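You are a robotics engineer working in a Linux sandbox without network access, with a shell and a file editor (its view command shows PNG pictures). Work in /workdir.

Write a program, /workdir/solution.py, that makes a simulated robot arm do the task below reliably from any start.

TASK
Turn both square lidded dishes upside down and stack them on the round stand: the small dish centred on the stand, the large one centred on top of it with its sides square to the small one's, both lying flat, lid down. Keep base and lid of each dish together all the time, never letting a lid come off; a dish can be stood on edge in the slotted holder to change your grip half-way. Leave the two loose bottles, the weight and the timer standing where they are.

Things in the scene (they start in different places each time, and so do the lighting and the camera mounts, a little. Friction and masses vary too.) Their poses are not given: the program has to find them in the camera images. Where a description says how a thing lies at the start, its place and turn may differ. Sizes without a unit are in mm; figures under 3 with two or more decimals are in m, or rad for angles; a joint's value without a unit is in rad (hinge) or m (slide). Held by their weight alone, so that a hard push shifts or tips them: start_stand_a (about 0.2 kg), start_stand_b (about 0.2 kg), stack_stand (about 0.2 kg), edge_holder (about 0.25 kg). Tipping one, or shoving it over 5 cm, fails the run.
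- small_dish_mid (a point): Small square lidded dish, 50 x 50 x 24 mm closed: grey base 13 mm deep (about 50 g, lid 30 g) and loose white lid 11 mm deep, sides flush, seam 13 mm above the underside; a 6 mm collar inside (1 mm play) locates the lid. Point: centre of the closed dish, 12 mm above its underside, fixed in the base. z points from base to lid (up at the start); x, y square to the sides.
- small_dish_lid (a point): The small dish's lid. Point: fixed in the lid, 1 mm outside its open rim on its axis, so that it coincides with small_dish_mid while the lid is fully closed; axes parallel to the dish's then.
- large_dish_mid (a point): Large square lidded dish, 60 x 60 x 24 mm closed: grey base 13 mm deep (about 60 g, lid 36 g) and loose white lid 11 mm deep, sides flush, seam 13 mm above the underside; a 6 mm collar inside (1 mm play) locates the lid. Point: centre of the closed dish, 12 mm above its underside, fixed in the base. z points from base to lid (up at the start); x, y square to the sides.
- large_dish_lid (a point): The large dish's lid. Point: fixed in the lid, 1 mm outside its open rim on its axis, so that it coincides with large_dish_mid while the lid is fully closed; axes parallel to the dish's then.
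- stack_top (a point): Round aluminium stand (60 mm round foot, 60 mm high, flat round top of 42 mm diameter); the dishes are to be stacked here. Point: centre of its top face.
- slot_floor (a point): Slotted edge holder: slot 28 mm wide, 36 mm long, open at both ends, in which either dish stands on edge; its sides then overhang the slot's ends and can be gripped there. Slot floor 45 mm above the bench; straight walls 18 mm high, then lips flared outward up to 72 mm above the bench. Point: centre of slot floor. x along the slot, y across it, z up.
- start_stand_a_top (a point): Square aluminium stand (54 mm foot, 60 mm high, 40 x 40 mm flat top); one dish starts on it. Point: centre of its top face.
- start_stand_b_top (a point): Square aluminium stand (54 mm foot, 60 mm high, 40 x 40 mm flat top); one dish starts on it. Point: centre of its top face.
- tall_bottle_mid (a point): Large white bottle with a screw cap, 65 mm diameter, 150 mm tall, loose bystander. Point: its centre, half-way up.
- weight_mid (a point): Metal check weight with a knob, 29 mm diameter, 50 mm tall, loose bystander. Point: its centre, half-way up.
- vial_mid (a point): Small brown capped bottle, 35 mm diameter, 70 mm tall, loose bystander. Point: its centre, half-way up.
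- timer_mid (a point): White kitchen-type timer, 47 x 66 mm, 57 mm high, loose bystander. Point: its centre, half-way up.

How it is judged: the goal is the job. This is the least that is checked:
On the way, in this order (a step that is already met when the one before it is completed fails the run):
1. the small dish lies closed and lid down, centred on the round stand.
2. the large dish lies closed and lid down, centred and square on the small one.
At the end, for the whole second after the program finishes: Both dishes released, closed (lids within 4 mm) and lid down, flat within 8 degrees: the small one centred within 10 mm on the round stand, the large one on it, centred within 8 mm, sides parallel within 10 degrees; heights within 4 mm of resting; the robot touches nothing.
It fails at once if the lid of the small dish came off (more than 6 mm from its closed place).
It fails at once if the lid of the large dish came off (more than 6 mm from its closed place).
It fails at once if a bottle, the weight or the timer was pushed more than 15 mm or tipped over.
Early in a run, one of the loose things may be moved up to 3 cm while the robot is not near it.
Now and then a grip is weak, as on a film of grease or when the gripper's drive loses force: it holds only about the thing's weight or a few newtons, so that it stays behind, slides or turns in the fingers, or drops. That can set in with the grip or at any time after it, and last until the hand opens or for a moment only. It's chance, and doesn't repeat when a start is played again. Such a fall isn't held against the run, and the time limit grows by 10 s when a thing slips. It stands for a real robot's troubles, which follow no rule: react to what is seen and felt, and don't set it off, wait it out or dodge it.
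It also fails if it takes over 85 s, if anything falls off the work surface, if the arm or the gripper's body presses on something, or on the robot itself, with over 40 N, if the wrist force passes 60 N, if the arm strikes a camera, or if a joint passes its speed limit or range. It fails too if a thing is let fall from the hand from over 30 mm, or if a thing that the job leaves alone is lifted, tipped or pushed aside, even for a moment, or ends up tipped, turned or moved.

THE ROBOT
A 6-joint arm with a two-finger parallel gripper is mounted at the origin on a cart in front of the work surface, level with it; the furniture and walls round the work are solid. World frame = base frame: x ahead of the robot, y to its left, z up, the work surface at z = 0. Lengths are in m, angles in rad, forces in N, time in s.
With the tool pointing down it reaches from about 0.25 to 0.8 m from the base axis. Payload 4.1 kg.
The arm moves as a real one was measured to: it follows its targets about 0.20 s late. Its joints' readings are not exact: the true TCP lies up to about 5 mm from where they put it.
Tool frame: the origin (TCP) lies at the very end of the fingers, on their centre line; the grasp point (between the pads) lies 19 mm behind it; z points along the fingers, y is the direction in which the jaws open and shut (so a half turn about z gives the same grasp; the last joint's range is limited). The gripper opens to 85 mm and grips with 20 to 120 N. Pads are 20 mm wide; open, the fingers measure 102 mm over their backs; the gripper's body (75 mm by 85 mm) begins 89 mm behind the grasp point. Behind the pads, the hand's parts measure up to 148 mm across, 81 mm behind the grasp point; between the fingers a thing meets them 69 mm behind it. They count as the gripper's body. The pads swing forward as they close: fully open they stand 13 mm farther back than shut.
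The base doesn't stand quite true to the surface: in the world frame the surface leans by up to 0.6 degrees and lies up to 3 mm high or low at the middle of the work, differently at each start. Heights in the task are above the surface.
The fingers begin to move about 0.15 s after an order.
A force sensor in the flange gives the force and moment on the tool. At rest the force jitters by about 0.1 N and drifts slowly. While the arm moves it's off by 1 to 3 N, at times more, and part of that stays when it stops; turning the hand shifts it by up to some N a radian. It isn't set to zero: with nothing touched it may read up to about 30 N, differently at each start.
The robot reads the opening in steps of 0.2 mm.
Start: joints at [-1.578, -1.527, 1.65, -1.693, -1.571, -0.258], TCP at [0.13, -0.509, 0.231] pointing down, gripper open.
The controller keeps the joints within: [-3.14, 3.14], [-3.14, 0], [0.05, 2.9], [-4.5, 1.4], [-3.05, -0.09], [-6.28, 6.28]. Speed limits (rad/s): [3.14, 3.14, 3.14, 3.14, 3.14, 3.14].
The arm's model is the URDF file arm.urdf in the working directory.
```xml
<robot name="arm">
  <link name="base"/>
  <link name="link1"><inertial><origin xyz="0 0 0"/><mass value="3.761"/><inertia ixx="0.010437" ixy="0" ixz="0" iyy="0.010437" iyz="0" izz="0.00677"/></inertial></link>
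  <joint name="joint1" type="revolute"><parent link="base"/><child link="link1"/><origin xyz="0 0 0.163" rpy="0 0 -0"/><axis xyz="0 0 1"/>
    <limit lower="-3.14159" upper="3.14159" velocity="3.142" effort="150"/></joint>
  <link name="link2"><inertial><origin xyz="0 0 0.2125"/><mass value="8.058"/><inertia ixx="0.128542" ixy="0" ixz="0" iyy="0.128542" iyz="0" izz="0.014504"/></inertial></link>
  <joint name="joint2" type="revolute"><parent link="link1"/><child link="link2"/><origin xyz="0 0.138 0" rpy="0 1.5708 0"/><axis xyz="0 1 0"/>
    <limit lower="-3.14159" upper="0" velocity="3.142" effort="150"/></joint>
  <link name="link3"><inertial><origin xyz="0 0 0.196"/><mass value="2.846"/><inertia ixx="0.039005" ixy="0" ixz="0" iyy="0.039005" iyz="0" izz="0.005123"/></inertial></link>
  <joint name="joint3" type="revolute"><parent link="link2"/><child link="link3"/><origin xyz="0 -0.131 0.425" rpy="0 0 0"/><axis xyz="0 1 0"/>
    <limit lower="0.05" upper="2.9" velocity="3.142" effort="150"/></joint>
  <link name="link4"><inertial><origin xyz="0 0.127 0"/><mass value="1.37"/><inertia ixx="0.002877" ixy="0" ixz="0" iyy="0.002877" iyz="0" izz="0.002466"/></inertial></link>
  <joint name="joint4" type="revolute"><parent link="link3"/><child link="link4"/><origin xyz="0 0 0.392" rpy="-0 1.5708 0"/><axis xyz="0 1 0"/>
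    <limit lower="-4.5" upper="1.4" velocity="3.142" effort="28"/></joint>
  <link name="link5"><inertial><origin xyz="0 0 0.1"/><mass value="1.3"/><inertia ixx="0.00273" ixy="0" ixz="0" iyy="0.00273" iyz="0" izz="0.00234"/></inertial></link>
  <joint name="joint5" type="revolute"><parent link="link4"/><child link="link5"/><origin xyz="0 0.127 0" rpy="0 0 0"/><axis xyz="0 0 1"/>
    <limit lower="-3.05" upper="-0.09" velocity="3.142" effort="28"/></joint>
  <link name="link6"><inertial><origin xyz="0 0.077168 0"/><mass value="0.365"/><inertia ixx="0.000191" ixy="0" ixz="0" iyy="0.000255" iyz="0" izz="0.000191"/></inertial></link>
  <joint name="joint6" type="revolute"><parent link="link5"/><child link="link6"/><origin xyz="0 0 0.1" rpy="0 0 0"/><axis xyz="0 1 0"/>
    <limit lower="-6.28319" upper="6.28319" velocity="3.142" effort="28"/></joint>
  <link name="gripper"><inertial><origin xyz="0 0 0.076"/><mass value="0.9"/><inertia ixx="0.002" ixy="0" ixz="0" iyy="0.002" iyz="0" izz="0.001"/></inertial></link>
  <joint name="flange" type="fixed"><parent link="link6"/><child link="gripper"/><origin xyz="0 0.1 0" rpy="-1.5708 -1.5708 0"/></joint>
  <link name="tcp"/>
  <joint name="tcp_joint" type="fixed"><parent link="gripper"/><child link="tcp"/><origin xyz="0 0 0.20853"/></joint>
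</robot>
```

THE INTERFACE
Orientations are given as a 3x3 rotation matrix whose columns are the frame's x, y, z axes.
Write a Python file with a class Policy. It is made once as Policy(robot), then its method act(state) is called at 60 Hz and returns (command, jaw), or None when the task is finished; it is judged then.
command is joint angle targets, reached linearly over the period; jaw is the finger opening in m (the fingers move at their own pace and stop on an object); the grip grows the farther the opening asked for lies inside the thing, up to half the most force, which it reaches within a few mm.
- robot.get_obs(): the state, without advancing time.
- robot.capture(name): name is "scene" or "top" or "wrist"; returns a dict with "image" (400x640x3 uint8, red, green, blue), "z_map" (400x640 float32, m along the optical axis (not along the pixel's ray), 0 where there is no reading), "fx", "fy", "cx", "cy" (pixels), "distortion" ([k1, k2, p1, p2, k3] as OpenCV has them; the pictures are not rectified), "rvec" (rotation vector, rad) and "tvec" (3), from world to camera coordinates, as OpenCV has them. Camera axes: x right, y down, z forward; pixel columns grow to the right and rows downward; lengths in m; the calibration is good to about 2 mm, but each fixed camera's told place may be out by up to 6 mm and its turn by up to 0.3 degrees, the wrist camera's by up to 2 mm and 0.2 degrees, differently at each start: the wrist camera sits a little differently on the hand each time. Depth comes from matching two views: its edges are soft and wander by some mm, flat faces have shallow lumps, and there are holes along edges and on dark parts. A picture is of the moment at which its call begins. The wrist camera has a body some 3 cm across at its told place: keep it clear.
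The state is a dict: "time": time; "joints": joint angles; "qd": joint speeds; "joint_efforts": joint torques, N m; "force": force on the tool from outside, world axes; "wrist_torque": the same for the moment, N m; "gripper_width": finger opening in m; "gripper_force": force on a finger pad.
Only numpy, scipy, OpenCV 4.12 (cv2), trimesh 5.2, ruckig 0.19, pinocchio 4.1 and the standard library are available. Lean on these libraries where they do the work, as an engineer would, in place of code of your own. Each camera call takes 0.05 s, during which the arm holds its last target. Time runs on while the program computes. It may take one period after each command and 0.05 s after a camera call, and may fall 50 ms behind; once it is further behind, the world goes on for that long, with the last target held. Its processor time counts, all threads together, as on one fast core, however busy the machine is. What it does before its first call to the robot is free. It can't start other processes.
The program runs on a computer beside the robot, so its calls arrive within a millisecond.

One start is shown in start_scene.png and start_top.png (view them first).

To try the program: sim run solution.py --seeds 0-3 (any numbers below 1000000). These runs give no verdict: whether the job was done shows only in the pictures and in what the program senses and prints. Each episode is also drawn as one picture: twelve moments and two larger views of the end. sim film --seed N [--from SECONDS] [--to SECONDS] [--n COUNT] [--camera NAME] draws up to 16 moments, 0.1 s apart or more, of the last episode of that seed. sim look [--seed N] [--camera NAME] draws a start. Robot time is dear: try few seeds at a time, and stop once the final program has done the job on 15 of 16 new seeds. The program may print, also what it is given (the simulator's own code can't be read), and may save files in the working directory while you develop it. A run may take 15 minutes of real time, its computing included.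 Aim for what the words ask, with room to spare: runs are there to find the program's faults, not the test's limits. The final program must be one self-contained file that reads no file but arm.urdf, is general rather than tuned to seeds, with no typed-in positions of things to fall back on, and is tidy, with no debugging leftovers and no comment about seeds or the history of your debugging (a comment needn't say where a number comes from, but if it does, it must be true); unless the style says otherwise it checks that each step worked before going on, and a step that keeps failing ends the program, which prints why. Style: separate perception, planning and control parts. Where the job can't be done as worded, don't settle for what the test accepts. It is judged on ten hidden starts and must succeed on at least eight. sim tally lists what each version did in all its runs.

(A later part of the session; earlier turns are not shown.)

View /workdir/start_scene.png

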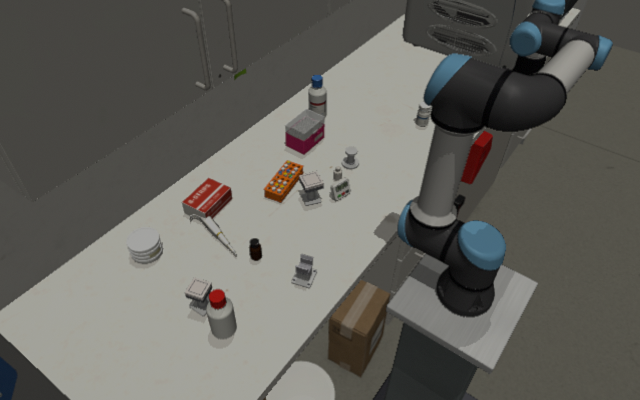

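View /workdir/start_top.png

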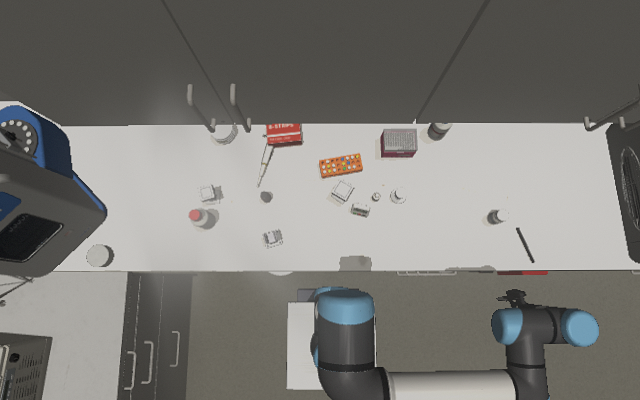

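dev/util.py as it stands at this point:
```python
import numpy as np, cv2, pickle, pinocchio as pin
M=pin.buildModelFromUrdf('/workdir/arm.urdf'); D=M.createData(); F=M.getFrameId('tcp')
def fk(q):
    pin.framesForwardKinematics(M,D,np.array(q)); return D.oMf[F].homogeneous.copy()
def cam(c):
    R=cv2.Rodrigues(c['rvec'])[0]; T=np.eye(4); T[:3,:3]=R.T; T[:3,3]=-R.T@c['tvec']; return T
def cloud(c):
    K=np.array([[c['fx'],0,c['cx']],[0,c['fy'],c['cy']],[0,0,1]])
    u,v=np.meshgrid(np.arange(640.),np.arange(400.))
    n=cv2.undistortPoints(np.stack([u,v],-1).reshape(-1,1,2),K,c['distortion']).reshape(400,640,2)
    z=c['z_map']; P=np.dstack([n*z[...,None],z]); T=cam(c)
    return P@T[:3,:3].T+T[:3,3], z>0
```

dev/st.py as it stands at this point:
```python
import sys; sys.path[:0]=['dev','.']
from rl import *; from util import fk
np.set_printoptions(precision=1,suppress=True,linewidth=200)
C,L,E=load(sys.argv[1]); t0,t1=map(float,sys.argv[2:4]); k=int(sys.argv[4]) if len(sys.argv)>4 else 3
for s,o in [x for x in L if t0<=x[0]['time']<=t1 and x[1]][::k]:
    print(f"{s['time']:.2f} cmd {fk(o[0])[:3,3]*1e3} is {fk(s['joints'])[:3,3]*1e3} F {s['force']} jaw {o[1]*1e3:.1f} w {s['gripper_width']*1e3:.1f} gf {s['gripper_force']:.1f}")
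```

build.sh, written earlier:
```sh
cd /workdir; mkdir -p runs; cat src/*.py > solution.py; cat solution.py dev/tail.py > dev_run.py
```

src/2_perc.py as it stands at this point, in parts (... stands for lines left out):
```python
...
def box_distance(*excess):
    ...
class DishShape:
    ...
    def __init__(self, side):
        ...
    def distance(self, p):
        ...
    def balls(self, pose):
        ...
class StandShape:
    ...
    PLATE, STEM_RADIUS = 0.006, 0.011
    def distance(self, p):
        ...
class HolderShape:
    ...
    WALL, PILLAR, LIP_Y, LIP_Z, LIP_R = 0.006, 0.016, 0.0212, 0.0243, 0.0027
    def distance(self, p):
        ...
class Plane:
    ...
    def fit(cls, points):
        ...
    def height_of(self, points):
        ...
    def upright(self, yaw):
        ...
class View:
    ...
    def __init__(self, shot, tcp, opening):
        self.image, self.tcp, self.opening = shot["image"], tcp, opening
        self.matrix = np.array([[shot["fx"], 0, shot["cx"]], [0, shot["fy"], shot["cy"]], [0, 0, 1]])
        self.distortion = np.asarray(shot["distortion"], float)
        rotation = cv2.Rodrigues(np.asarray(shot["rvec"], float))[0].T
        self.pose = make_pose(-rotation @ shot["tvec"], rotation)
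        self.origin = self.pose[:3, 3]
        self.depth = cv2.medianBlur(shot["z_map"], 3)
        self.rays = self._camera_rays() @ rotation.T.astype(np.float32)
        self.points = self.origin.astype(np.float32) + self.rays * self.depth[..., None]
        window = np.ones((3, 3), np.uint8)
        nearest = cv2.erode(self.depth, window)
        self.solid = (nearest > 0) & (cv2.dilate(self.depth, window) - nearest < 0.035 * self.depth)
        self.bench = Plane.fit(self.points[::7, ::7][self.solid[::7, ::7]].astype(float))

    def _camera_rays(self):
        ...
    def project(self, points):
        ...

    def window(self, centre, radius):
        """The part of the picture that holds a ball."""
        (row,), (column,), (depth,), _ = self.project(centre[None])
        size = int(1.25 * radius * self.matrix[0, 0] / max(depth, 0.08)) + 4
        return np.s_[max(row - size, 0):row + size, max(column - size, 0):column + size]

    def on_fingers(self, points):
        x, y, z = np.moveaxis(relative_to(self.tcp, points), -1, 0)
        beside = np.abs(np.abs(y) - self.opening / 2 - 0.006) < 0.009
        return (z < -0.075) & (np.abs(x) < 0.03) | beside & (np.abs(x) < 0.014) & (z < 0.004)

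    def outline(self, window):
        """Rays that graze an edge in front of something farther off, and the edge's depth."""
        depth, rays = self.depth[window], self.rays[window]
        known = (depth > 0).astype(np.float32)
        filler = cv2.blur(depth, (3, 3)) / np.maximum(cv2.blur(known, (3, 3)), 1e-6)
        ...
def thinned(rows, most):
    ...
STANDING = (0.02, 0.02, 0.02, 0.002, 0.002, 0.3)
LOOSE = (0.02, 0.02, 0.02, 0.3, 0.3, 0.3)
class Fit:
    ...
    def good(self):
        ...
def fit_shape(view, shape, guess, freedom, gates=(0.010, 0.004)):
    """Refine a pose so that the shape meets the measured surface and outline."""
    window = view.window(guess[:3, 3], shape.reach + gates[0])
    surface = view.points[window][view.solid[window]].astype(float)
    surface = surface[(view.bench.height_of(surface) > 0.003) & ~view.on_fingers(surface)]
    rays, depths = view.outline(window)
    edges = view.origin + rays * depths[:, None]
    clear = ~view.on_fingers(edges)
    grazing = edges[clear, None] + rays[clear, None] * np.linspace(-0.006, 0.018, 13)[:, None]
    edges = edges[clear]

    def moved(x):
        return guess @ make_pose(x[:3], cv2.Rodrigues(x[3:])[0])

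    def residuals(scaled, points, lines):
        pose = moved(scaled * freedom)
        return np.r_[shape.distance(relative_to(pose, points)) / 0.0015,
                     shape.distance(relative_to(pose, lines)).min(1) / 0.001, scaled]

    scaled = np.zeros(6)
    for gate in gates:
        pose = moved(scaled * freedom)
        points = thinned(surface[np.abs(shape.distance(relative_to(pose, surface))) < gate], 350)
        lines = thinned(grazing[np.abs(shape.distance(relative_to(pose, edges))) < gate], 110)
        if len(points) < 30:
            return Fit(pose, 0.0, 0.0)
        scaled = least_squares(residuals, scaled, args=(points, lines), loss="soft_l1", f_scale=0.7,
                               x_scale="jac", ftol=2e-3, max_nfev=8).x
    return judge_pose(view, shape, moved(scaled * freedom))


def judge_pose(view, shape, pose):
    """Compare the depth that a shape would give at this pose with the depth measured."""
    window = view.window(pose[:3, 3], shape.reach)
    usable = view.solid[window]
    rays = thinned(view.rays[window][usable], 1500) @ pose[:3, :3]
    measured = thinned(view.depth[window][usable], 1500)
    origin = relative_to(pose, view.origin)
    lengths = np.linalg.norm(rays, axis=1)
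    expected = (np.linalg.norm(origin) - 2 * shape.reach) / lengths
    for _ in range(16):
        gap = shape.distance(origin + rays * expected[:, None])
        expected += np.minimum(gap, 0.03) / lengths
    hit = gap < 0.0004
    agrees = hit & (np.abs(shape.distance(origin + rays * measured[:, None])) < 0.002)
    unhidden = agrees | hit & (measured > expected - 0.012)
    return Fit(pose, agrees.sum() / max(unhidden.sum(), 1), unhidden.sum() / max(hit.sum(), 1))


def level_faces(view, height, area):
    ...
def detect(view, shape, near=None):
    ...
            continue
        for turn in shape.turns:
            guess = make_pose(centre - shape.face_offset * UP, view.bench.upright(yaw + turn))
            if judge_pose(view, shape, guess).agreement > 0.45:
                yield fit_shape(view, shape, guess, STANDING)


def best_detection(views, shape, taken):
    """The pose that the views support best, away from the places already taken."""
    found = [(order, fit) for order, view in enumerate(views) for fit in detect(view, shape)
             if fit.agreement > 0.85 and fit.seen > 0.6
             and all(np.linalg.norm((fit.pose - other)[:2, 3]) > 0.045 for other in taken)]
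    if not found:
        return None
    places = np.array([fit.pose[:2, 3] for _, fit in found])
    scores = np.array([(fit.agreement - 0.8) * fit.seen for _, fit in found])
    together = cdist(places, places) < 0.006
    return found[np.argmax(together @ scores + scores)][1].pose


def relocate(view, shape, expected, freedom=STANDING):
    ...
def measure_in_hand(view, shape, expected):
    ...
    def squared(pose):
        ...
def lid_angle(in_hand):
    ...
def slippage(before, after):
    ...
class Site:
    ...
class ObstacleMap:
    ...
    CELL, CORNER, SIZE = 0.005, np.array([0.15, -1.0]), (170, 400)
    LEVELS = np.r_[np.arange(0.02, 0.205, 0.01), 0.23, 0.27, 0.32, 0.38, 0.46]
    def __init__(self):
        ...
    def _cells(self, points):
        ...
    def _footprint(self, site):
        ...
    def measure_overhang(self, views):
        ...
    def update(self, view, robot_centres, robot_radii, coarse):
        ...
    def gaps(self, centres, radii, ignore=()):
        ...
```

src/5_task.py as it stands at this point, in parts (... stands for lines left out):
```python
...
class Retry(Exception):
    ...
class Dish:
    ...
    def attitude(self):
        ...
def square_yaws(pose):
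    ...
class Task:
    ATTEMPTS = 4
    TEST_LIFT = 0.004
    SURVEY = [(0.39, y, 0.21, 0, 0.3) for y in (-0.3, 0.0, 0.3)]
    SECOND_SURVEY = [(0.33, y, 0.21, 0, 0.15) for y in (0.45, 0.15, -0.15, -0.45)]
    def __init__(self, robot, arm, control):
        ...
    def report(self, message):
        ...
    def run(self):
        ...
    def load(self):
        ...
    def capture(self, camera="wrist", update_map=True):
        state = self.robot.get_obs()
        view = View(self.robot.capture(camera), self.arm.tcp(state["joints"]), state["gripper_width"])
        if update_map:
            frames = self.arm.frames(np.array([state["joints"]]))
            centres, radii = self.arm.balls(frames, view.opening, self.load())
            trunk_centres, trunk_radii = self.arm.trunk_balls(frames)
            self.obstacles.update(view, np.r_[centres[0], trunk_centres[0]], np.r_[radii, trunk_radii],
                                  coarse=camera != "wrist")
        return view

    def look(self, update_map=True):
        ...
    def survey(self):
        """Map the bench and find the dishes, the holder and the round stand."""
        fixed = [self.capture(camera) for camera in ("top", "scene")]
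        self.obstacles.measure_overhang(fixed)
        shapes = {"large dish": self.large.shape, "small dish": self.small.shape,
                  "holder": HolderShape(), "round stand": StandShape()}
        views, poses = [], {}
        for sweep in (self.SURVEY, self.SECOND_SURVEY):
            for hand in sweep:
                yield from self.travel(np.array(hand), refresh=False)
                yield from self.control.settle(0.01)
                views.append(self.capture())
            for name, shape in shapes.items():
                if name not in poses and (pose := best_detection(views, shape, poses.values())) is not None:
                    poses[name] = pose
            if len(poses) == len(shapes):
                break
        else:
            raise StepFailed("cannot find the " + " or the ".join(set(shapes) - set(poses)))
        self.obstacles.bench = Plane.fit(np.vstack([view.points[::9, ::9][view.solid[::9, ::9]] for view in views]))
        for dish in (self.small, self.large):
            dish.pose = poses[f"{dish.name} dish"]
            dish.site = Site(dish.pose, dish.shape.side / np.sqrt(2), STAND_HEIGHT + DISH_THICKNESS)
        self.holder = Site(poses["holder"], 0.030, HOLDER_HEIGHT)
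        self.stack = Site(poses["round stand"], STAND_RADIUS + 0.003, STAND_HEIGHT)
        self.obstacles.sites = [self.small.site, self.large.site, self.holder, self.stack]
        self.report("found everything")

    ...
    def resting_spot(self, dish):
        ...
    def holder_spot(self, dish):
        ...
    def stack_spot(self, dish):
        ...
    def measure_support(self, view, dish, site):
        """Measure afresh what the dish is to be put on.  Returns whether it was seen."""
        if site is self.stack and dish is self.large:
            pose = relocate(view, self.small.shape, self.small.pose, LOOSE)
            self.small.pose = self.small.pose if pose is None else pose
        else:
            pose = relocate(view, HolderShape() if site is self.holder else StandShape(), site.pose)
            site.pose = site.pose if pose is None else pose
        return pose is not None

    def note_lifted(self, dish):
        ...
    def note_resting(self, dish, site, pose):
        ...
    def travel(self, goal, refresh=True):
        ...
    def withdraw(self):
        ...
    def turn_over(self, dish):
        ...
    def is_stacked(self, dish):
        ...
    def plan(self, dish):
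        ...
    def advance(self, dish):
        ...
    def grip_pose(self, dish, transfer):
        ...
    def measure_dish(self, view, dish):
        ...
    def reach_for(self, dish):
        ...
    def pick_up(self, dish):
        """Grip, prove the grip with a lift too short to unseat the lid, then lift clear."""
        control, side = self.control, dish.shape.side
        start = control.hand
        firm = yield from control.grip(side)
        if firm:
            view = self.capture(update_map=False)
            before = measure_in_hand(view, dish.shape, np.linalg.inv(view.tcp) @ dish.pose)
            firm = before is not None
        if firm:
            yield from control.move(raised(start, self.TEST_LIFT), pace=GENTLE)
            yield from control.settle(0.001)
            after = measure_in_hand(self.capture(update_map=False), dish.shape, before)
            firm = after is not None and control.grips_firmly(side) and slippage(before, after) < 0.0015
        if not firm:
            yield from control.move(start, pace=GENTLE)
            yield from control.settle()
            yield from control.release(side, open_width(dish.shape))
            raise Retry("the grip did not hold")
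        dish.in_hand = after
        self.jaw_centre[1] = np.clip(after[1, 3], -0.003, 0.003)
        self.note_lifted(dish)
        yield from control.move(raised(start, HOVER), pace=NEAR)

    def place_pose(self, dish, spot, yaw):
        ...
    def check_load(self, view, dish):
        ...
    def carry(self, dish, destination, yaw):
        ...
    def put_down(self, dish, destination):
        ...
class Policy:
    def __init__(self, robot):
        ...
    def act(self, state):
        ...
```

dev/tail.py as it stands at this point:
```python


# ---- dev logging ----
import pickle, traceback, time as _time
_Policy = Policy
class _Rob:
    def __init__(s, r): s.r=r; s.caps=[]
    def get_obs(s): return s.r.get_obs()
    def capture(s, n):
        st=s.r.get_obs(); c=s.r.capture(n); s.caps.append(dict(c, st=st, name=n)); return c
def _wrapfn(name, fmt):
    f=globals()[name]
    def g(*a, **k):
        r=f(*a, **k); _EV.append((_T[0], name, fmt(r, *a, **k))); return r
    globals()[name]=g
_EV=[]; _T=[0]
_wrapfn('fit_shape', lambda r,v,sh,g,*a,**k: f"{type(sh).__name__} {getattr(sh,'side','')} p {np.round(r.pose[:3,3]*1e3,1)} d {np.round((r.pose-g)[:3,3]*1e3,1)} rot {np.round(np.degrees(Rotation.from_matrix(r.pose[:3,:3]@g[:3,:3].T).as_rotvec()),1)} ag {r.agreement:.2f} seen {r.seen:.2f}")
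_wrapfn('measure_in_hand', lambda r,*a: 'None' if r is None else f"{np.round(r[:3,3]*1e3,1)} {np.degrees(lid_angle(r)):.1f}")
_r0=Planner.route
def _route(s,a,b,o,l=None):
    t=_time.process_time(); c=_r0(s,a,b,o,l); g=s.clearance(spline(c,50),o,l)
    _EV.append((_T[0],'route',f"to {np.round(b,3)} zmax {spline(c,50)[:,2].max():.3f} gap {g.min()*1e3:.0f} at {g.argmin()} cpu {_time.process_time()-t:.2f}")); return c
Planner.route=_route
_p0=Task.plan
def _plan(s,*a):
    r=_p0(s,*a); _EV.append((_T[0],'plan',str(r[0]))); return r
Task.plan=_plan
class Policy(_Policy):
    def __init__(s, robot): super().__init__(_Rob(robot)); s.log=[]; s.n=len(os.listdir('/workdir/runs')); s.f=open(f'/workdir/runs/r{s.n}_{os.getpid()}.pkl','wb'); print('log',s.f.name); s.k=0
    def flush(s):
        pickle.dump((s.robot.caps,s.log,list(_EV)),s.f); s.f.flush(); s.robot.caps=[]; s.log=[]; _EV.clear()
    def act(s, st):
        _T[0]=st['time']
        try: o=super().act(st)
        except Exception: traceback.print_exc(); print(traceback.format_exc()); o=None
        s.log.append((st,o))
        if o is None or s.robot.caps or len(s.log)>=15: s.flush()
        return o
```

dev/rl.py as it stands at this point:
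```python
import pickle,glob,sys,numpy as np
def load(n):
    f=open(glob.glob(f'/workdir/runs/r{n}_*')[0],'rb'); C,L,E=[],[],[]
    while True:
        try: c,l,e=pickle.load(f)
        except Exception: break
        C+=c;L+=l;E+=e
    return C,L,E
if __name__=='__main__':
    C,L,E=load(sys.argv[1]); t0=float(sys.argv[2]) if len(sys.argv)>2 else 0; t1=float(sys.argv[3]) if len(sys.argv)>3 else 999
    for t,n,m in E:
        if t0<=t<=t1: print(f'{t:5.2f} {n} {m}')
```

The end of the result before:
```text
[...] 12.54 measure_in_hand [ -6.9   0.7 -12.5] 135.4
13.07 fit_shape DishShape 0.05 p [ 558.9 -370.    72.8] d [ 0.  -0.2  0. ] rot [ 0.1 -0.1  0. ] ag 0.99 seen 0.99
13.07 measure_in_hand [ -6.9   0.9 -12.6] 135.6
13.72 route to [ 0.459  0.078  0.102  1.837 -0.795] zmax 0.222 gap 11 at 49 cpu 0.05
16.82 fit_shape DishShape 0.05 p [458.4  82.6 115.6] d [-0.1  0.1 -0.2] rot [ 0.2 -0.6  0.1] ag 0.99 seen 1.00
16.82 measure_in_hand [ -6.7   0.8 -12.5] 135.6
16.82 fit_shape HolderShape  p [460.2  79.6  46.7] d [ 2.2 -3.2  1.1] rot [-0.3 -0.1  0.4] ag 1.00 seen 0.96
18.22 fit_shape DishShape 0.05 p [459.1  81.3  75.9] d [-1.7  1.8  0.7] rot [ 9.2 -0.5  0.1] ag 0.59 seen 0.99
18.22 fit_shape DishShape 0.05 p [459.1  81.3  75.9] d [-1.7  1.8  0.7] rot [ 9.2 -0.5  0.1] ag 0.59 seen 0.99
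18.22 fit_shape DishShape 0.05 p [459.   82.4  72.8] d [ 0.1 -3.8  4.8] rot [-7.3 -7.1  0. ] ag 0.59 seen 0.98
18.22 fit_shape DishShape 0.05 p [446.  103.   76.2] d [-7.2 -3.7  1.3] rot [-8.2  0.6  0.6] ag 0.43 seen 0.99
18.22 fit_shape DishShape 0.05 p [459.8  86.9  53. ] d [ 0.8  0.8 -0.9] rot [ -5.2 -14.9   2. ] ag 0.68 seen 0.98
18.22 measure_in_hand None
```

```bash
cd /workdir; cat > dev/im.py <<'E'
import sys; sys.path[:0]=['dev','.']
from rl import *; from util import *
C,L,E=load(sys.argv[1]); t0,t1=map(float,sys.argv[2:4]); out=[]
for c in C:
    if c['name']=='wrist' and t0<=c['st']['time']<=t1:
        z=c['z_map']; d=cv2.applyColorMap((np.clip((z-.12)/.16,0,1)*255).astype('u1'),cv2.COLORMAP_TURBO); d[z==0]=0
        im=cv2.resize(np.hstack([x[110:310,250:440] for x in (cv2.convertScaleAbs(c['image'][...,::-1],alpha=1.25),d)]),None,fx=2,fy=2,interpolation=cv2.INTER_CUBIC)
        cv2.putText(im,f"{c['st']['time']:.2f}",(5,20),0,.7,(0,0,255),2); out.append(im)
if len(out)%2: out.append(out[0]*0)
cv2.imwrite('m.png',np.vstack([np.hstack(out[i:i+2]) for i in range(0,len(out),2)]))
E
python3 dev/st.py 1 9.2 10 3;python3 dev/st.py 1 16.7 18.5 3; python3 dev/im.py 1 9 20
```

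View /workdir/m.png

```text
9.20 cmd [ 570.1 -362.4   65.2] is [ 570.3 -362.6   65.7] F [ -0.6   5.2 -13.4] jaw 38.0 w 46.8 gf 61.3
9.25 cmd [ 570.1 -362.4   65.2] is [ 570.3 -362.6   65.7] F [ -0.3   5.1 -13.7] jaw 38.0 w 46.8 gf 61.6
9.35 cmd [ 570.1 -362.4   65.4] is [ 570.1 -362.5   65.4] F [  0.8   4.9 -18. ] jaw 38.0 w 49.7 gf 3.2
9.40 cmd [ 570.1 -362.4   66.1] is [ 570.1 -362.4   65.3] F [  0.8   4.9 -17.8] jaw 38.0 w 49.7 gf 3.2
9.45 cmd [ 570.1 -362.4   67.5] is [ 570.1 -362.4   65.3] F [  0.7   5.1 -18.4] jaw 38.0 w 49.7 gf 3.1
9.50 cmd [ 570.1 -362.4   68.7] is [ 570.  -362.4   65.5] F [  0.5   5.1 -18.7] jaw 38.0 w 49.7 gf 3.0
9.55 cmd [ 570.1 -362.4   69.2] is [ 570.  -362.4   66. ] F [  0.8   5.1 -18.8] jaw 38.0 w 49.7 gf 3.3
9.60 cmd [ 570.1 -362.4   69.2] is [ 570.  -362.4   66.8] F [  0.9   5.  -18.2] jaw 38.0 w 49.7 gf 3.7
9.65 cmd [ 570.1 -362.4   69.2] is [ 570.  -362.4   67.5] F [  0.7   4.9 -18.5] jaw 38.0 w 49.7 gf 3.8
9.70 cmd [ 570.1 -362.4   69.2] is [ 570.2 -362.5   68.4] F [  1.3   6.  -17.9] jaw 38.0 w 46.3 gf 66.1
9.75 cmd [ 570.1 -362.4   69.2] is [ 570.1 -362.5   68.6] F [  0.5   4.9 -19.5] jaw 38.0 w 46.3 gf 66.1
9.80 cmd [ 570.1 -362.4   69.2] is [ 570.  -362.4   68.7] F [  0.6   5.3 -19.5] jaw 38.0 w 46.3 gf 66.1
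9.90 cmd [ 570.1 -362.4   68.9] is [ 570.  -362.4   68.9] F [  0.5   5.3 -19.4] jaw 38.0 w 46.3 gf 66.1
9.95 cmd [ 570.1 -362.4   67.9] is [ 570.  -362.4   69. ] F [  0.7   5.1 -19.2] jaw 38.0 w 46.3 gf 66.1
10.00 cmd [ 570.1 -362.4   66.5] is [ 570.  -362.4   69. ] F [  0.7   5.1 -19.2] jaw 38.0 w 46.3 gf 66.1
16.70 cmd [459.   78.3 101.8] is [458.6  78.1 102.8] F [  2.4   1.5 -13.1] jaw 38.0 w 46.8 gf 61.5
16.75 cmd [459.   78.3 101.8] is [458.7  78.2 102.4] F [  2.4   1.4 -12.9] jaw 38.0 w 46.8 gf 61.5
16.80 cmd [459.   78.3 101.8] is [458.8  78.3 102.1] F [  2.8   1.3 -12.8] jaw 38.0 w 46.8 gf 61.5
16.90 cmd [459.   78.2 101.9] is [458.9  78.3 101.9] F [  3.    1.2 -12.8] jaw 38.0 w 46.8 gf 61.5
16.95 cmd [459.3  77.9 101.9] is [458.9  78.3 101.8] F [  2.8   1.  -12.8] jaw 38.0 w 46.8 gf 61.5
17.00 cmd [459.7  77.3 101.7] is [459.   78.3 101.8] F [  2.7   1.  -12.8] jaw 38.0 w 46.8 gf 61.5
17.05 cmd [460.2  76.7 100.5] is [459.1  78.1 101.8] F [  2.8   1.  -12.6] jaw 38.0 w 46.8 gf 61.5
17.10 cmd [460.6  76.2  98.5] is [459.3  77.9 101.7] F [  3.    1.4 -12.4] jaw 38.0 w 46.8 gf 61.5
17.15 cmd [460.8  75.9  96.2] is [459.6  77.6 101.4] F [  2.4   1.3 -12.3] jaw 38.0 w 46.8 gf 61.5
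17.20 cmd [461.   75.7  93.9] is [459.9  77.2 100.5] F [  2.9   0.9 -12.7] jaw 38.0 w 46.8 gf 61.5
17.25 cmd [461.1  75.5  91.5] is [460.2  76.7  99.2] F [  2.4   1.1 -12.4] jaw 38.0 w 46.8 gf 61.5
17.30 cmd [461.2  75.4  89. ] is [460.4  76.4  97.5] F [  2.3   1.2 -12.7] jaw 38.0 w 46.8 gf 61.5
17.35 cmd [461.2  75.4  86.6] is [460.6  76.1  95.6] F [  2.8   1.  -13. ] jaw 38.0 w 46.8 gf 61.5
17.40 cmd [461.3  75.3  84.1] is [460.8  75.9  93.4] F [  2.4   1.  -12.8] jaw 38.0 w 46.8 gf 61.5
17.45 cmd [461.3  75.3  81.7] is [460.9  75.7  91.1] F [  2.4   0.8 -13.1] jaw 38.0 w 46.8 gf 61.5
17.50 cmd [461.3  75.2  79.2] is [461.   75.6  88.8] F [  2.7   1.1 -12.9] jaw 38.0 w 46.8 gf 61.5
17.55 cmd [461.3  75.2  76.8] is [461.1  75.5  86.5] F [  2.8   1.6 -13.6] jaw 38.0 w 46.8 gf 61.5
17.60 cmd [461.3  75.2  74.3] is [461.2  75.4  84.1] F [  2.7   1.4 -13.7] jaw 38.0 w 46.8 gf 61.5
17.65 cmd [461.3  75.2  71.9] is [461.2  75.3  81.7] F [  2.8   1.4 -13.4] jaw 38.0 w 46.8 gf 61.5
17.70 cmd [461.3  75.2  69.4] is [461.3  75.3  79.2] F [  2.1   1.3 -12.7] jaw 38.0 w 46.8 gf 61.5
17.75 cmd [461.3  75.2  67. ] is [461.3  75.3  76.8] F [  2.5   1.3 -12.8] jaw 38.0 w 46.8 gf 61.5
17.80 cmd [461.3  75.2  64.5] is [461.3  75.2  74.3] F [  3.    1.3 -12.2] jaw 38.0 w 46.8 gf 61.5
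17.85 cmd [461.3  75.2  62.7] is [461.3  75.3  71.9] F [  3.1   1.8 -13.1] jaw 38.0 w 46.8 gf 61.5
17.90 cmd [461.3  75.2  61.6] is [461.3  75.2  69.5] F [  3.1   1.8 -13.1] jaw 38.0 w 46.8 gf 61.5
17.95 cmd [461.3  75.2  61.2] is [461.3  75.2  67.2] F [  2.8   2.  -12.3] jaw 38.0 w 46.8 gf 61.5
18.00 cmd [461.3  75.2  61.2] is [461.3  75.2  65.3] F [  2.6   1.6 -12.8] jaw 38.0 w 46.8 gf 61.5
18.05 cmd [461.3  75.2  61.2] is [461.2  75.2  63.8] F [  3.    1.2 -12.6] jaw 38.0 w 46.8 gf 61.5
18.10 cmd [461.3  75.2  61.2] is [461.2  75.2  62.8] F [  2.8   1.  -12.8] jaw 38.0 w 46.8 gf 61.5
18.15 cmd [461.3  75.2  61.2] is [461.2  75.2  62.1] F [  2.9   1.2 -12.8] jaw 38.0 w 46.8 gf 61.5
18.20 cmd [461.3  75.2  61.2] is [461.3  75.2  61.7] F [  2.8   1.  -13. ] jaw 38.0 w 46.8 gf 61.5
```

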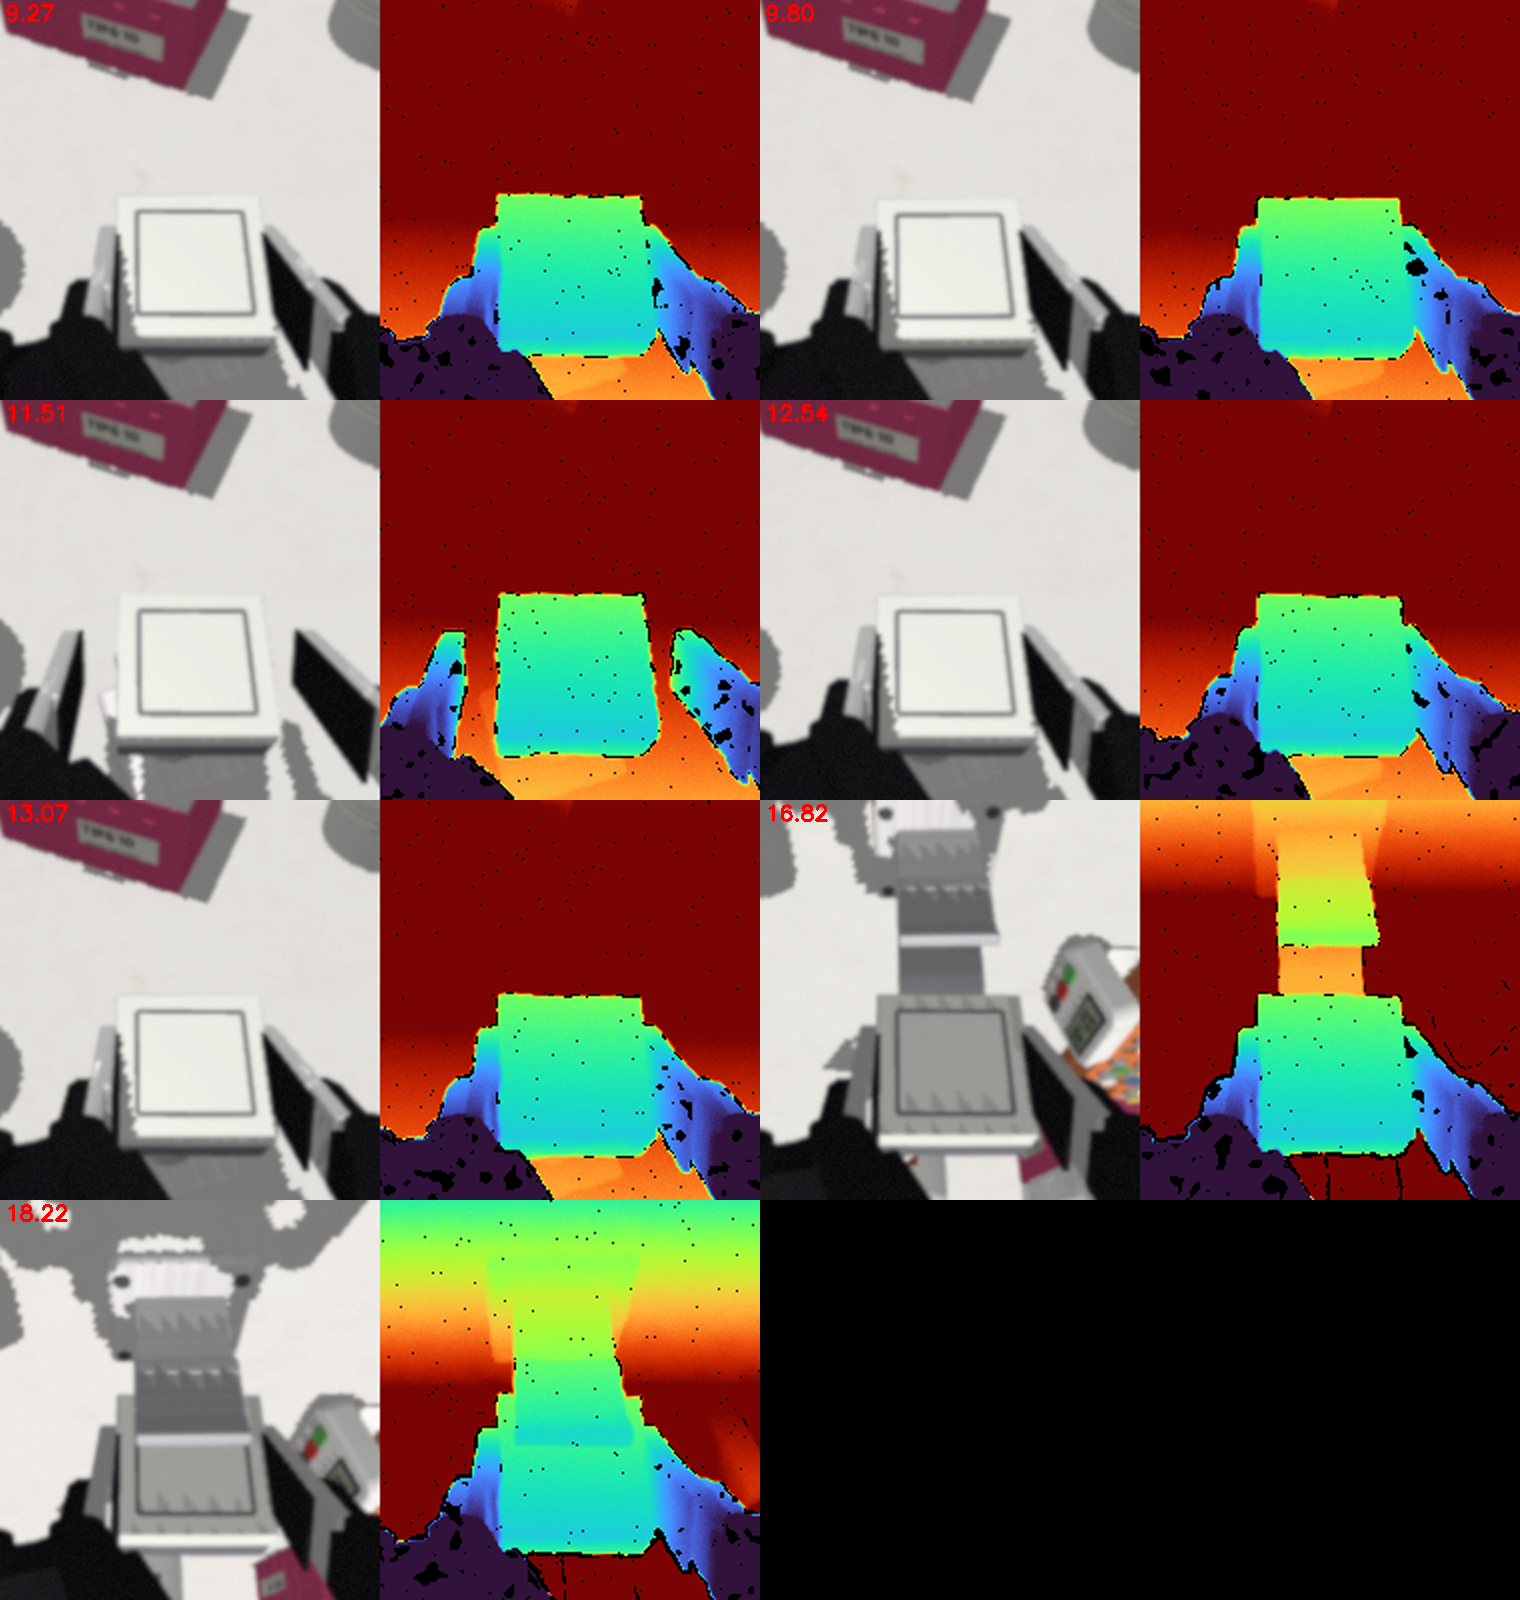

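```bash
cd /workdir; cat > dev/ed.py <<'E'
def sub(p,a,b):
    s=open(p).read(); assert s.count(a)==1,(s.count(a),a); open(p,'w').write(s.replace(a,b))
P,PL,C,T='src/2_perc.py','src/3_plan.py','src/4_ctrl.py','src/5_task.py'
E
python3 - <<'E'
import sys; sys.path.insert(0,'dev')
from ed import *
sub(P,'''    def on_fingers(self, points):
        x, y, z = np.moveaxis(relative_to(self.tcp, points), -1, 0)
        beside = np.abs(np.abs(y) - self.opening / 2 - 0.006) < 0.009
        return (z < -0.075) & (np.abs(x) < 0.03) | beside & (np.abs(x) < 0.014) & (z < 0.004)
''','''    def foreign(self, points, shape):
        """Which points are not the shape's: they lie on the hand or on another known thing."""
        x, y, z = np.moveaxis(relative_to(self.tcp, points), -1, 0)
        beside = np.abs(np.abs(y) - self.opening / 2 - 0.0065) < 0.0085
        mask = (z < -0.075) & (np.abs(x) < 0.03) | beside & (np.abs(x) < 0.014) & (z < 0.004)
        for other, pose, margin in self.known:
            if other is not shape:
                mask |= other.distance(relative_to(pose, points)) < margin
        return mask
''')
sub(P,'''        self.image, self.tcp, self.opening = shot["image"], tcp, opening
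''','''        self.image, self.tcp, self.opening = shot["image"], tcp, opening
        self.known = []     # (shape, pose, margin) of things that may touch the one looked for
''')
sub(P,"~view.on_fingers(surface)","~view.foreign(surface, shape)")
sub(P,"~view.on_fingers(edges)","~view.foreign(edges, shape)")
sub(P,'''    agrees = hit & (np.abs(shape.distance(origin + rays * measured[:, None])) < 0.002)
    unhidden = agrees | hit & (measured > expected - 0.012)
''','''    points = origin + rays * measured[:, None]
    agrees = hit & (np.abs(shape.distance(points)) < 0.002)
    hidden = (measured < expected - 0.012) | (measured < expected) & view.foreign(apply(pose, points), shape)
    unhidden = agrees | hit & ~hidden
''')
sub(P,'''def best_detection(''','''HOLDER, STAND = HolderShape(), StandShape()


def best_detection(''')
sub(T,'''"holder": HolderShape(), "round stand": StandShape()}''','''"holder": HOLDER, "round stand": STAND}''')
sub(T,"HolderShape() if site is self.holder else StandShape()","HOLDER if site is self.holder else STAND")
sub(T,'''        if update_map:
''','''        if self.holder is not None:
            view.known = [(HOLDER, self.holder.pose, 0.005)]
            if self.small.site is self.stack and self.small.in_hand is None:
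                view.known.append((self.small.shape, self.small.pose, 0.002))
        if update_map:
''')
sub(T,'''        start = control.hand
        firm = yield from control.grip(side)
        if firm:
            view = self.capture(update_map=False)
            before = measure_in_hand(view, dish.shape, np.linalg.inv(view.tcp) @ dish.pose)
            firm = before is not None
        if firm:
            yield from control.move(raised(start, self.TEST_LIFT), pace=GENTLE)
            yield from control.settle(0.001)
            after = measure_in_hand(self.capture(update_map=False), dish.shape, before)
            firm = after is not None and control.grips_firmly(side) and slippage(before, after) < 0.0015
        if not firm:
            yield from control.move(start, pace=GENTLE)
            yield from control.settle()
            yield from control.release(side, open_width(dish.shape))
            raise Retry("the grip did not hold")
''','''        start = control.hand
        firm = yield from control.grip(side)
        if firm:
            view = self.capture(update_map=False)
            before = measure_in_hand(view, dish.shape, np.linalg.inv(view.tcp) @ dish.pose)
            firm = before is not None
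        if firm:
            yield from control.move(raised(start, self.TEST_LIFT), pace=GENTLE)
            yield from control.settle(0.001)
            after = measure_in_hand(self.capture(update_map=False), dish.shape, before)
            firm = after is not None and control.grips_firmly(side) and slippage(before, after) < 0.0015
            if not firm:
                yield from control.touch_down(self.TEST_LIFT)
        if not firm:
            yield from control.release(side, open_width(dish.shape))
            raise Retry("the grip did not hold")
''')
E
sh dev/build.sh; sim run dev_run.py --seeds 0; python3 dev/rl.py 2 5
```

```text
seed 0: stopped at 43.59 s: the program stopped with an error, or used up its computing time (43.59 s, 0.51 s of it while the program computed)
  peaks (forces smoothed over 0.04 s; joint_speed as a share of its limit): {'wrist_N': 11.54, 'joint_speed': 0.62}
  printed:
    Traceback (most recent call last):
      File "/workdir/dev_run.py", line 1300, in act
        if o is None or s.robot.caps or len(s.log)>=15: s.flush()
                                                        ~~~~~~~^^
      File "/workdir/dev_run.py", line 1294, in flush
        pickle.dump((s.robot.caps,s.log,list(_EV)),s.f); s.f.flush(); s.robot.caps=[]; s.log=[]; _EV.clear()
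        ~~~~~~~~~~~^^^^^^^^^^^^^^^^^^^^^^^^^^^^^^^^^^^^
    OSError: [Errno 27] File too large
    log /workdir/runs/r2_1424.pkl
      4.3 s  found everything
     15.6 s  touched True [ 0.2 -0.1  0.1]
     24.6 s  touched True [0.3 0.1 0.2]
     26.2 s  off centre by 0.9 mm, in height by 0.2 mm, in turn by 0.0 degrees
     26.2 s  small dish is on the stack
     36.3 s  touched True [ 0.1 -0.  -0.1]
seed 0 drawn, picture: /workdir/pics/film_7_0.png
1 run
 7.27 fit_shape DishShape 0.05 p [ 557.1 -368.3   69.9] d [-0.7 -2.4  0.9] rot [-0.   0.  -0.2] ag 1.00 seen 1.00
 9.12 fit_shape DishShape 0.05 p [ 558.2 -369.    69.8] d [ 1.1 -0.7 -0.1] rot [ 0.2 -0.3 -1.2] ag 1.00 seen 0.98
 9.12 measure_in_hand [ -6.9   0.8 -12.5] 135.6
 9.67 fit_shape DishShape 0.05 p [ 558.  -369.    72.8] d [ 0.1 -0.2 -0. ] rot [-0.2  0.4 -0.8] ag 1.00 seen 0.99
 9.67 measure_in_hand [ -6.9   1.1 -12.5] 135.2
10.32 route to [ 0.459  0.078  0.102  1.858 -0.788] zmax 0.222 gap 11 at 49 cpu 0.05
13.40 fit_shape DishShape 0.05 p [458.2  82.5 115.7] d [-0.1  0.1 -0. ] rot [ 0.4 -0.7  0.1] ag 1.00 seen 0.99
13.40 measure_in_hand [ -6.8   1.  -12.5] 135.3
13.40 fit_shape HolderShape  p [459.6  79.4  46.7] d [ 1.8 -3.3  1.2] rot [-0.2 -0.1 -0. ] ag 1.00 seen 0.96
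14.80 fit_shape DishShape 0.05 p [460.2  79.2  75.4] d [ 0.1 -0.   0.3] rot [ 0.  -0.6  0.1] ag 1.00 seen 0.74
14.80 measure_in_hand [ -7.    1.  -12.7] 135.2
16.03 plan Transfer(cost=np.float64(0.052072541156371124), pick_yaw=np.float64(1.8412471614123112), slant=np.float64(0.7853981633974483), offset=array([ 0.00434315, -0.        , -0.01583541]), place_yaw=np.float64(1.9198621771937625))
17.90 fit_shape DishShape 0.05 p [462.1  79.9  71.2] d [ 1.7  0.7 -0.5] rot [0.4 0.1 0.3] ag 1.00 seen 0.95
18.85 fit_shape DishShape 0.05 p [462.2  80.4  71.2] d [ 0.2  0.6 -0.1] rot [-0.3  0.   0.6] ag 1.00 seen 0.96
18.85 measure_in_hand [  4.4   1.2 -15.1] 45.1
19.40 fit_shape DishShape 0.05 p [462.   80.4  74.2] d [-0.1 -0.1 -0.2] rot [-0.3 -0.1  0.3] ag 1.00 seen 0.97
19.40 measure_in_hand [  4.3   1.1 -15. ] 44.7
20.05 route to [ 0.426  0.393  0.111  1.92  -0.78 ] zmax 0.162 gap 12 at 0 cpu 0.05
22.56 fit_shape DishShape 0.05 p [422.1 405.9 118.3] d [-0.1  0.1 -0.2] rot [ 0.2  0.5 -0. ] ag 1.00 seen 1.00
22.56 measure_in_hand [  4.5   1.1 -14.9] 45.1
22.56 fit_shape StandShape  p [426.  406.1  63.4] d [3.7 0.1 2. ] rot [ 0.1  0.1 -0.6] ag 0.96 seen 1.00
23.91 fit_shape DishShape 0.05 p [426.2 406.2  79.1] d [0.2 0.1 0.1] rot [-0.2  0.2  0.2] ag 1.00 seen 1.00
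23.91 measure_in_hand [  4.5   1.3 -15. ] 45.0
26.24 fit_shape DishShape 0.05 p [425.3 406.5  75.7] d [-1.   0.3  0. ] rot [-0.4  0.4 -0.2] ag 1.00 seen 1.00
26.24 plan Transfer(cost=np.float64(1.5804227171803868), pick_yaw=np.float64(-1.6989852743490594), slant=np.float64(0.7853981633974483), offset=array([-0.00681802, -0.        , -0.01543382]), place_yaw=np.float64(-1.2840536424978986))
26.24 route to [ 0.49  -0.127  0.124 -1.699  0.785] zmax 0.154 gap 39 at 49 cpu 0.04
28.88 fit_shape DishShape 0.06 p [ 485.  -149.6   69.5] d [-1.1  0.1 -3.3] rot [-0.1  0.  -0.3] ag 1.00 seen 1.00
30.77 fit_shape DishShape 0.06 p [ 484.9 -150.6   69.7] d [-0.1 -1.   0.3] rot [-0.2  0.3 -0.2] ag 1.00 seen 0.98
30.77 measure_in_hand [ -6.5   1.4 -14.6] 134.3
31.32 fit_shape DishShape 0.06 p [ 484.5 -150.3   72.7] d [-0.1  0.  -0. ] rot [-0.3  0.2 -0.3] ag 1.00 seen 0.99
31.32 measure_in_hand [ -6.5   1.5 -14.6] 134.6
31.98 route to [ 0.46   0.085  0.107 -1.284 -0.779] zmax 0.167 gap 13 at 49 cpu 0.05
34.21 fit_shape DishShape 0.06 p [460.5  79.1 121.9] d [ 0.2 -0.1  0. ] rot [0.  0.2 0.1] ag 1.00 seen 0.98
34.21 measure_in_hand [ -6.4   1.4 -14.6] 134.5
34.21 fit_shape HolderShape  p [459.7  82.9  48.7] d [0.1 3.5 2. ] rot [ 0.2 -0.5 -0.7] ag 1.00 seen 0.92
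35.58 fit_shape DishShape 0.06 p [460.2  82.6  82.5] d [ 0.1 -0.1  0.3] rot [-0.1  0.1  0.3] ag 1.00 seen 0.84
35.58 measure_in_hand [ -6.5   1.3 -14.9] 134.6
36.83 plan Transfer(cost=np.float64(0.33732860627009253), pick_yaw=np.float64(-1.2911668543311094), slant=np.float64(0.7853981633974483), offset=array([ 0.00434315, -0.        , -0.01790869]), place_yaw=np.float64(-1.2258556654444819))
38.69 fit_shape DishShape 0.06 p [459.1  81.8  74.3] d [-1.2 -0.8 -4.3] rot [1.2 0.6 0.3] ag 1.00 seen 0.97
39.83 fit_shape DishShape 0.06 p [460.3  81.   74.2] d [ 1.2 -0.7 -0.1] rot [ 0.3 -0.   0.6] ag 1.00 seen 0.98
39.83 measure_in_hand [  4.5   0.9 -16.8] 43.4
40.39 fit_shape DishShape 0.06 p [459.9  81.1  77.2] d [-0.   0.  -0.1] rot [ 0.  -0.1  0.5] ag 1.00 seen 0.98
40.39 measure_in_hand [  4.4   0.9 -16.8] 43.4
41.04 route to [ 0.421  0.421  0.136 -1.226 -0.757] zmax 0.164 gap 9 at 0 cpu 0.04
```

```bash
cd /workdir; rm -rf runs/*; df -h . | tail -1; python3 - <<'E'
import sys; sys.path.insert(0,'dev')
from ed import *
sub('dev/tail.py',"""s.n=len(os.listdir('/workdir/runs')); s.f=open(f'/workdir/runs/r{s.n}_{os.getpid()}.pkl','wb'); print('log',s.f.name); s.k=0""","""s.k=0; s.n=next(i for i in range(999) if _mk(i)); print('log',s.n)""")
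sub('dev/tail.py',"""pickle.dump((s.robot.caps,s.log,list(_EV)),s.f); s.f.flush();""","""s.k+=1; pickle.dump(([c for c in s.robot.caps if c['name']=='wrist' or s.k<2 or c['name']=='top'],s.log,list(_EV)),open(f'/workdir/runs/{s.n}/{s.k:04d}.pkl','wb'));""")
sub('dev/tail.py',"class Policy(_Policy):","""def _mk(i):
    try: os.mkdir(f'/workdir/runs/{i}'); return True
    except FileExistsError: return False
class Policy(_Policy):""")
open('dev/rl.py','w').write('''import pickle,glob,sys,numpy as np
def load(n):
    C,L,E=[],[],[]
    for f in sorted(glob.glob(f'/workdir/runs/{n}/*.pkl')):
        try: c,l,e=pickle.load(open(f,'rb'))
        except Exception: break
        C+=c;L+=l;E+=e
    return C,L,E
if __name__=='__main__':
    C,L,E=load(sys.argv[1]); t0=float(sys.argv[2]) if len(sys.argv)>2 else 0; t1=float(sys.argv[3]) if len(sys.argv)>3 else 999
    for t,n,m in E:
        if t0<=t<=t1: print(f'{t:5.2f} {n} {m}')
''')
open('dev/sm.py','w').write('''import sys; sys.path.insert(0,'dev')
from rl import *
for n in sys.argv[1:]:
    C,L,E=load(n); L=[x for x in L if x[1]]; t=np.array([s['time'] for s,o in L]); j=np.array([o[1] for s,o in L]); g=np.array([s['gripper_force'] for s,o in L]); w=np.array([s['gripper_width'] for s,o in L])
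    shut=((abs(j-.038)<1e-6)|(abs(j-.048)<1e-6)); shut=np.convolve(shut,np.ones(14))[:len(j)]>13.5
    low=np.r_[0,shut&(g<40),0].astype(int); a,b=np.where(np.diff(low)>0)[0],np.where(np.diff(low)<0)[0]-1
    ih=[(tt,np.array(m.replace('[',' ').replace(']',' ').split(),float)) for tt,k,m in E if k=='measure_in_hand' and m!='None']
    sl=[f'{q[0]:.1f}:{np.round(q[1]-p[1],1)}' for p,q in zip(ih,ih[1:]) if shut[(t>p[0])&(t<q[0])].all() and (abs(q[1]-p[1])>[1,1,1,2]).any()]
    print(n,'dips',[f'{t[x]:.2f}-{t[y]:.2f} {g[x:y+1].min():.1f}N w{w[x:y+1].min()*1e3:.0f}' for x,y in zip(a,b)],'slips',sl,'gaps',[int(m.split('gap ')[1].split()[0]) for _,k,m in E if k=='route'],'costs',[round(float(m.split('float64(')[1].split(')')[0]),1) for _,k,m in E if k=='plan'])
''')
E
sh dev/build.sh; sim run dev_run.py --seeds 1-4; python3 dev/sm.py 0 1 2 3
```

```text
/dev/vda        252G  2.1G   80G   3% /
seed 1: ran (48.2 s, 0.7 s of it while the program computed)
  peaks (forces smoothed over 0.04 s; joint_speed as a share of its limit): {'wrist_N': 12.6, 'joint_speed': 0.67}
  printed:
    log 0
      4.4 s  found everything
     14.7 s  touched True [ 0.1 -0.   0. ]
     23.5 s  touched True [ 0.2 -0.   0.6]
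     25.2 s  off centre by 0.7 mm, in height by 0.3 mm, in turn by 0.0 degrees
     25.2 s  small dish is on the stack
     36.5 s  touched True [ 0.1 -0.1 -0.1]
     45.2 s  touched True [ 0.  -0.1  0.6]
     46.9 s  off centre by 0.8 mm, in height by 0.2 mm, in turn by -1.1 degrees
     46.9 s  large dish is on the stack
     46.9 s  both dishes are stacked
seed 2: ran (48.25 s, 0.73 s of it while the program computed)
  peaks (forces smoothed over 0.04 s; joint_speed as a share of its limit): {'wrist_N': 10.04, 'joint_speed': 0.53}
  printed:
    log 2
      4.4 s  found everything
     15.4 s  touched True [-0.1 -0.  -0.4]
     24.5 s  touched True [0.5 0.2 0.1]
     26.1 s  off centre by 1.1 mm, in height by 0.1 mm, in turn by 0.0 degrees
     26.1 s  small dish is on the stack
     36.2 s  touched True [-0.  -0.1 -0.5]
     45.3 s  touched True [-0.1  0.1  0.3]
     46.9 s  off centre by 0.7 mm, in height by 0.2 mm, in turn by 0.5 degrees
     46.9 s  large dish is on the stack
     46.9 s  both dishes are stacked
seed 3: ran (24.46 s, 0.71 s of it while the program computed)
  peaks (forces smoothed over 0.04 s; joint_speed as a share of its limit): {'wrist_N': 7.09, 'joint_speed': 0.49}
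  printed:
    log 1
      4.3 s  found everything
     14.0 s  touched True [-0.   0.  -0.3]
     23.1 s  giving up: the small dish has fallen
seed 4: ran (51.43 s, 1.07 s of it while the program computed)
  peaks (forces smoothed over 0.04 s; joint_speed as a share of its limit): {'wrist_N': 9.38, 'joint_speed': 0.52}
  printed:
    log 3
      4.4 s  found everything
     14.4 s  touched True [ 0.1  0.1 -0.1]
     23.0 s  small dish has slipped by 6 mm in the fingers
     26.0 s  touched True [0.  0.  1.6]
     27.7 s  off centre by 0.8 mm, in height by 0.2 mm, in turn by 0.0 degrees
     27.7 s  small dish is on the stack
     38.2 s  touched True [ 0.1  0.1 -0.6]
     48.4 s  touched True [0.2 0.2 0.5]
     50.1 s  off centre by 0.9 mm, in height by 0.4 mm, in turn by 0.9 degrees
     50.1 s  large dish is on the stack
     50.1 s  both dishes are stacked
seed 1 drawn, picture: /workdir/pics/film_11_1.png
seed 2 drawn, picture: /workdir/pics/film_11_2.png
seed 3 drawn, picture: /workdir/pics/film_11_3.png
seed 4 drawn, picture: /workdir/pics/film_11_4.png
4 run
0 dips [] slips [] gaps [87, 74, 95, 41, 10, 11, 44, 12, 11] costs [0.8, 0.0, 0.2, 0.0]
1 dips ['17.88-23.03 26.4N w49'] slips ['21.5:[-1.1  0.6 -0.6 -1.5]'] gaps [97, 74, 95, 39, 12, 11, 28] costs [3.7, 3.2]
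2 dips [] slips ['22.4:[-0.5  0.6 -0.3 -2.3]'] gaps [106, 94, 95, 20, 10, 10, 41, 15, 10] costs [4.6, 1.0, 1.8, 0.9]
3 dips ['20.39-20.48 2.9N w48'] slips ['23.0:[-3.9 -0.1  5.  -7.5]'] gaps [106, 114, 95, 45, 9, 6, 38, 18, 13, 10] costs [7.9, 6.0, 5.9, 0.6]
```

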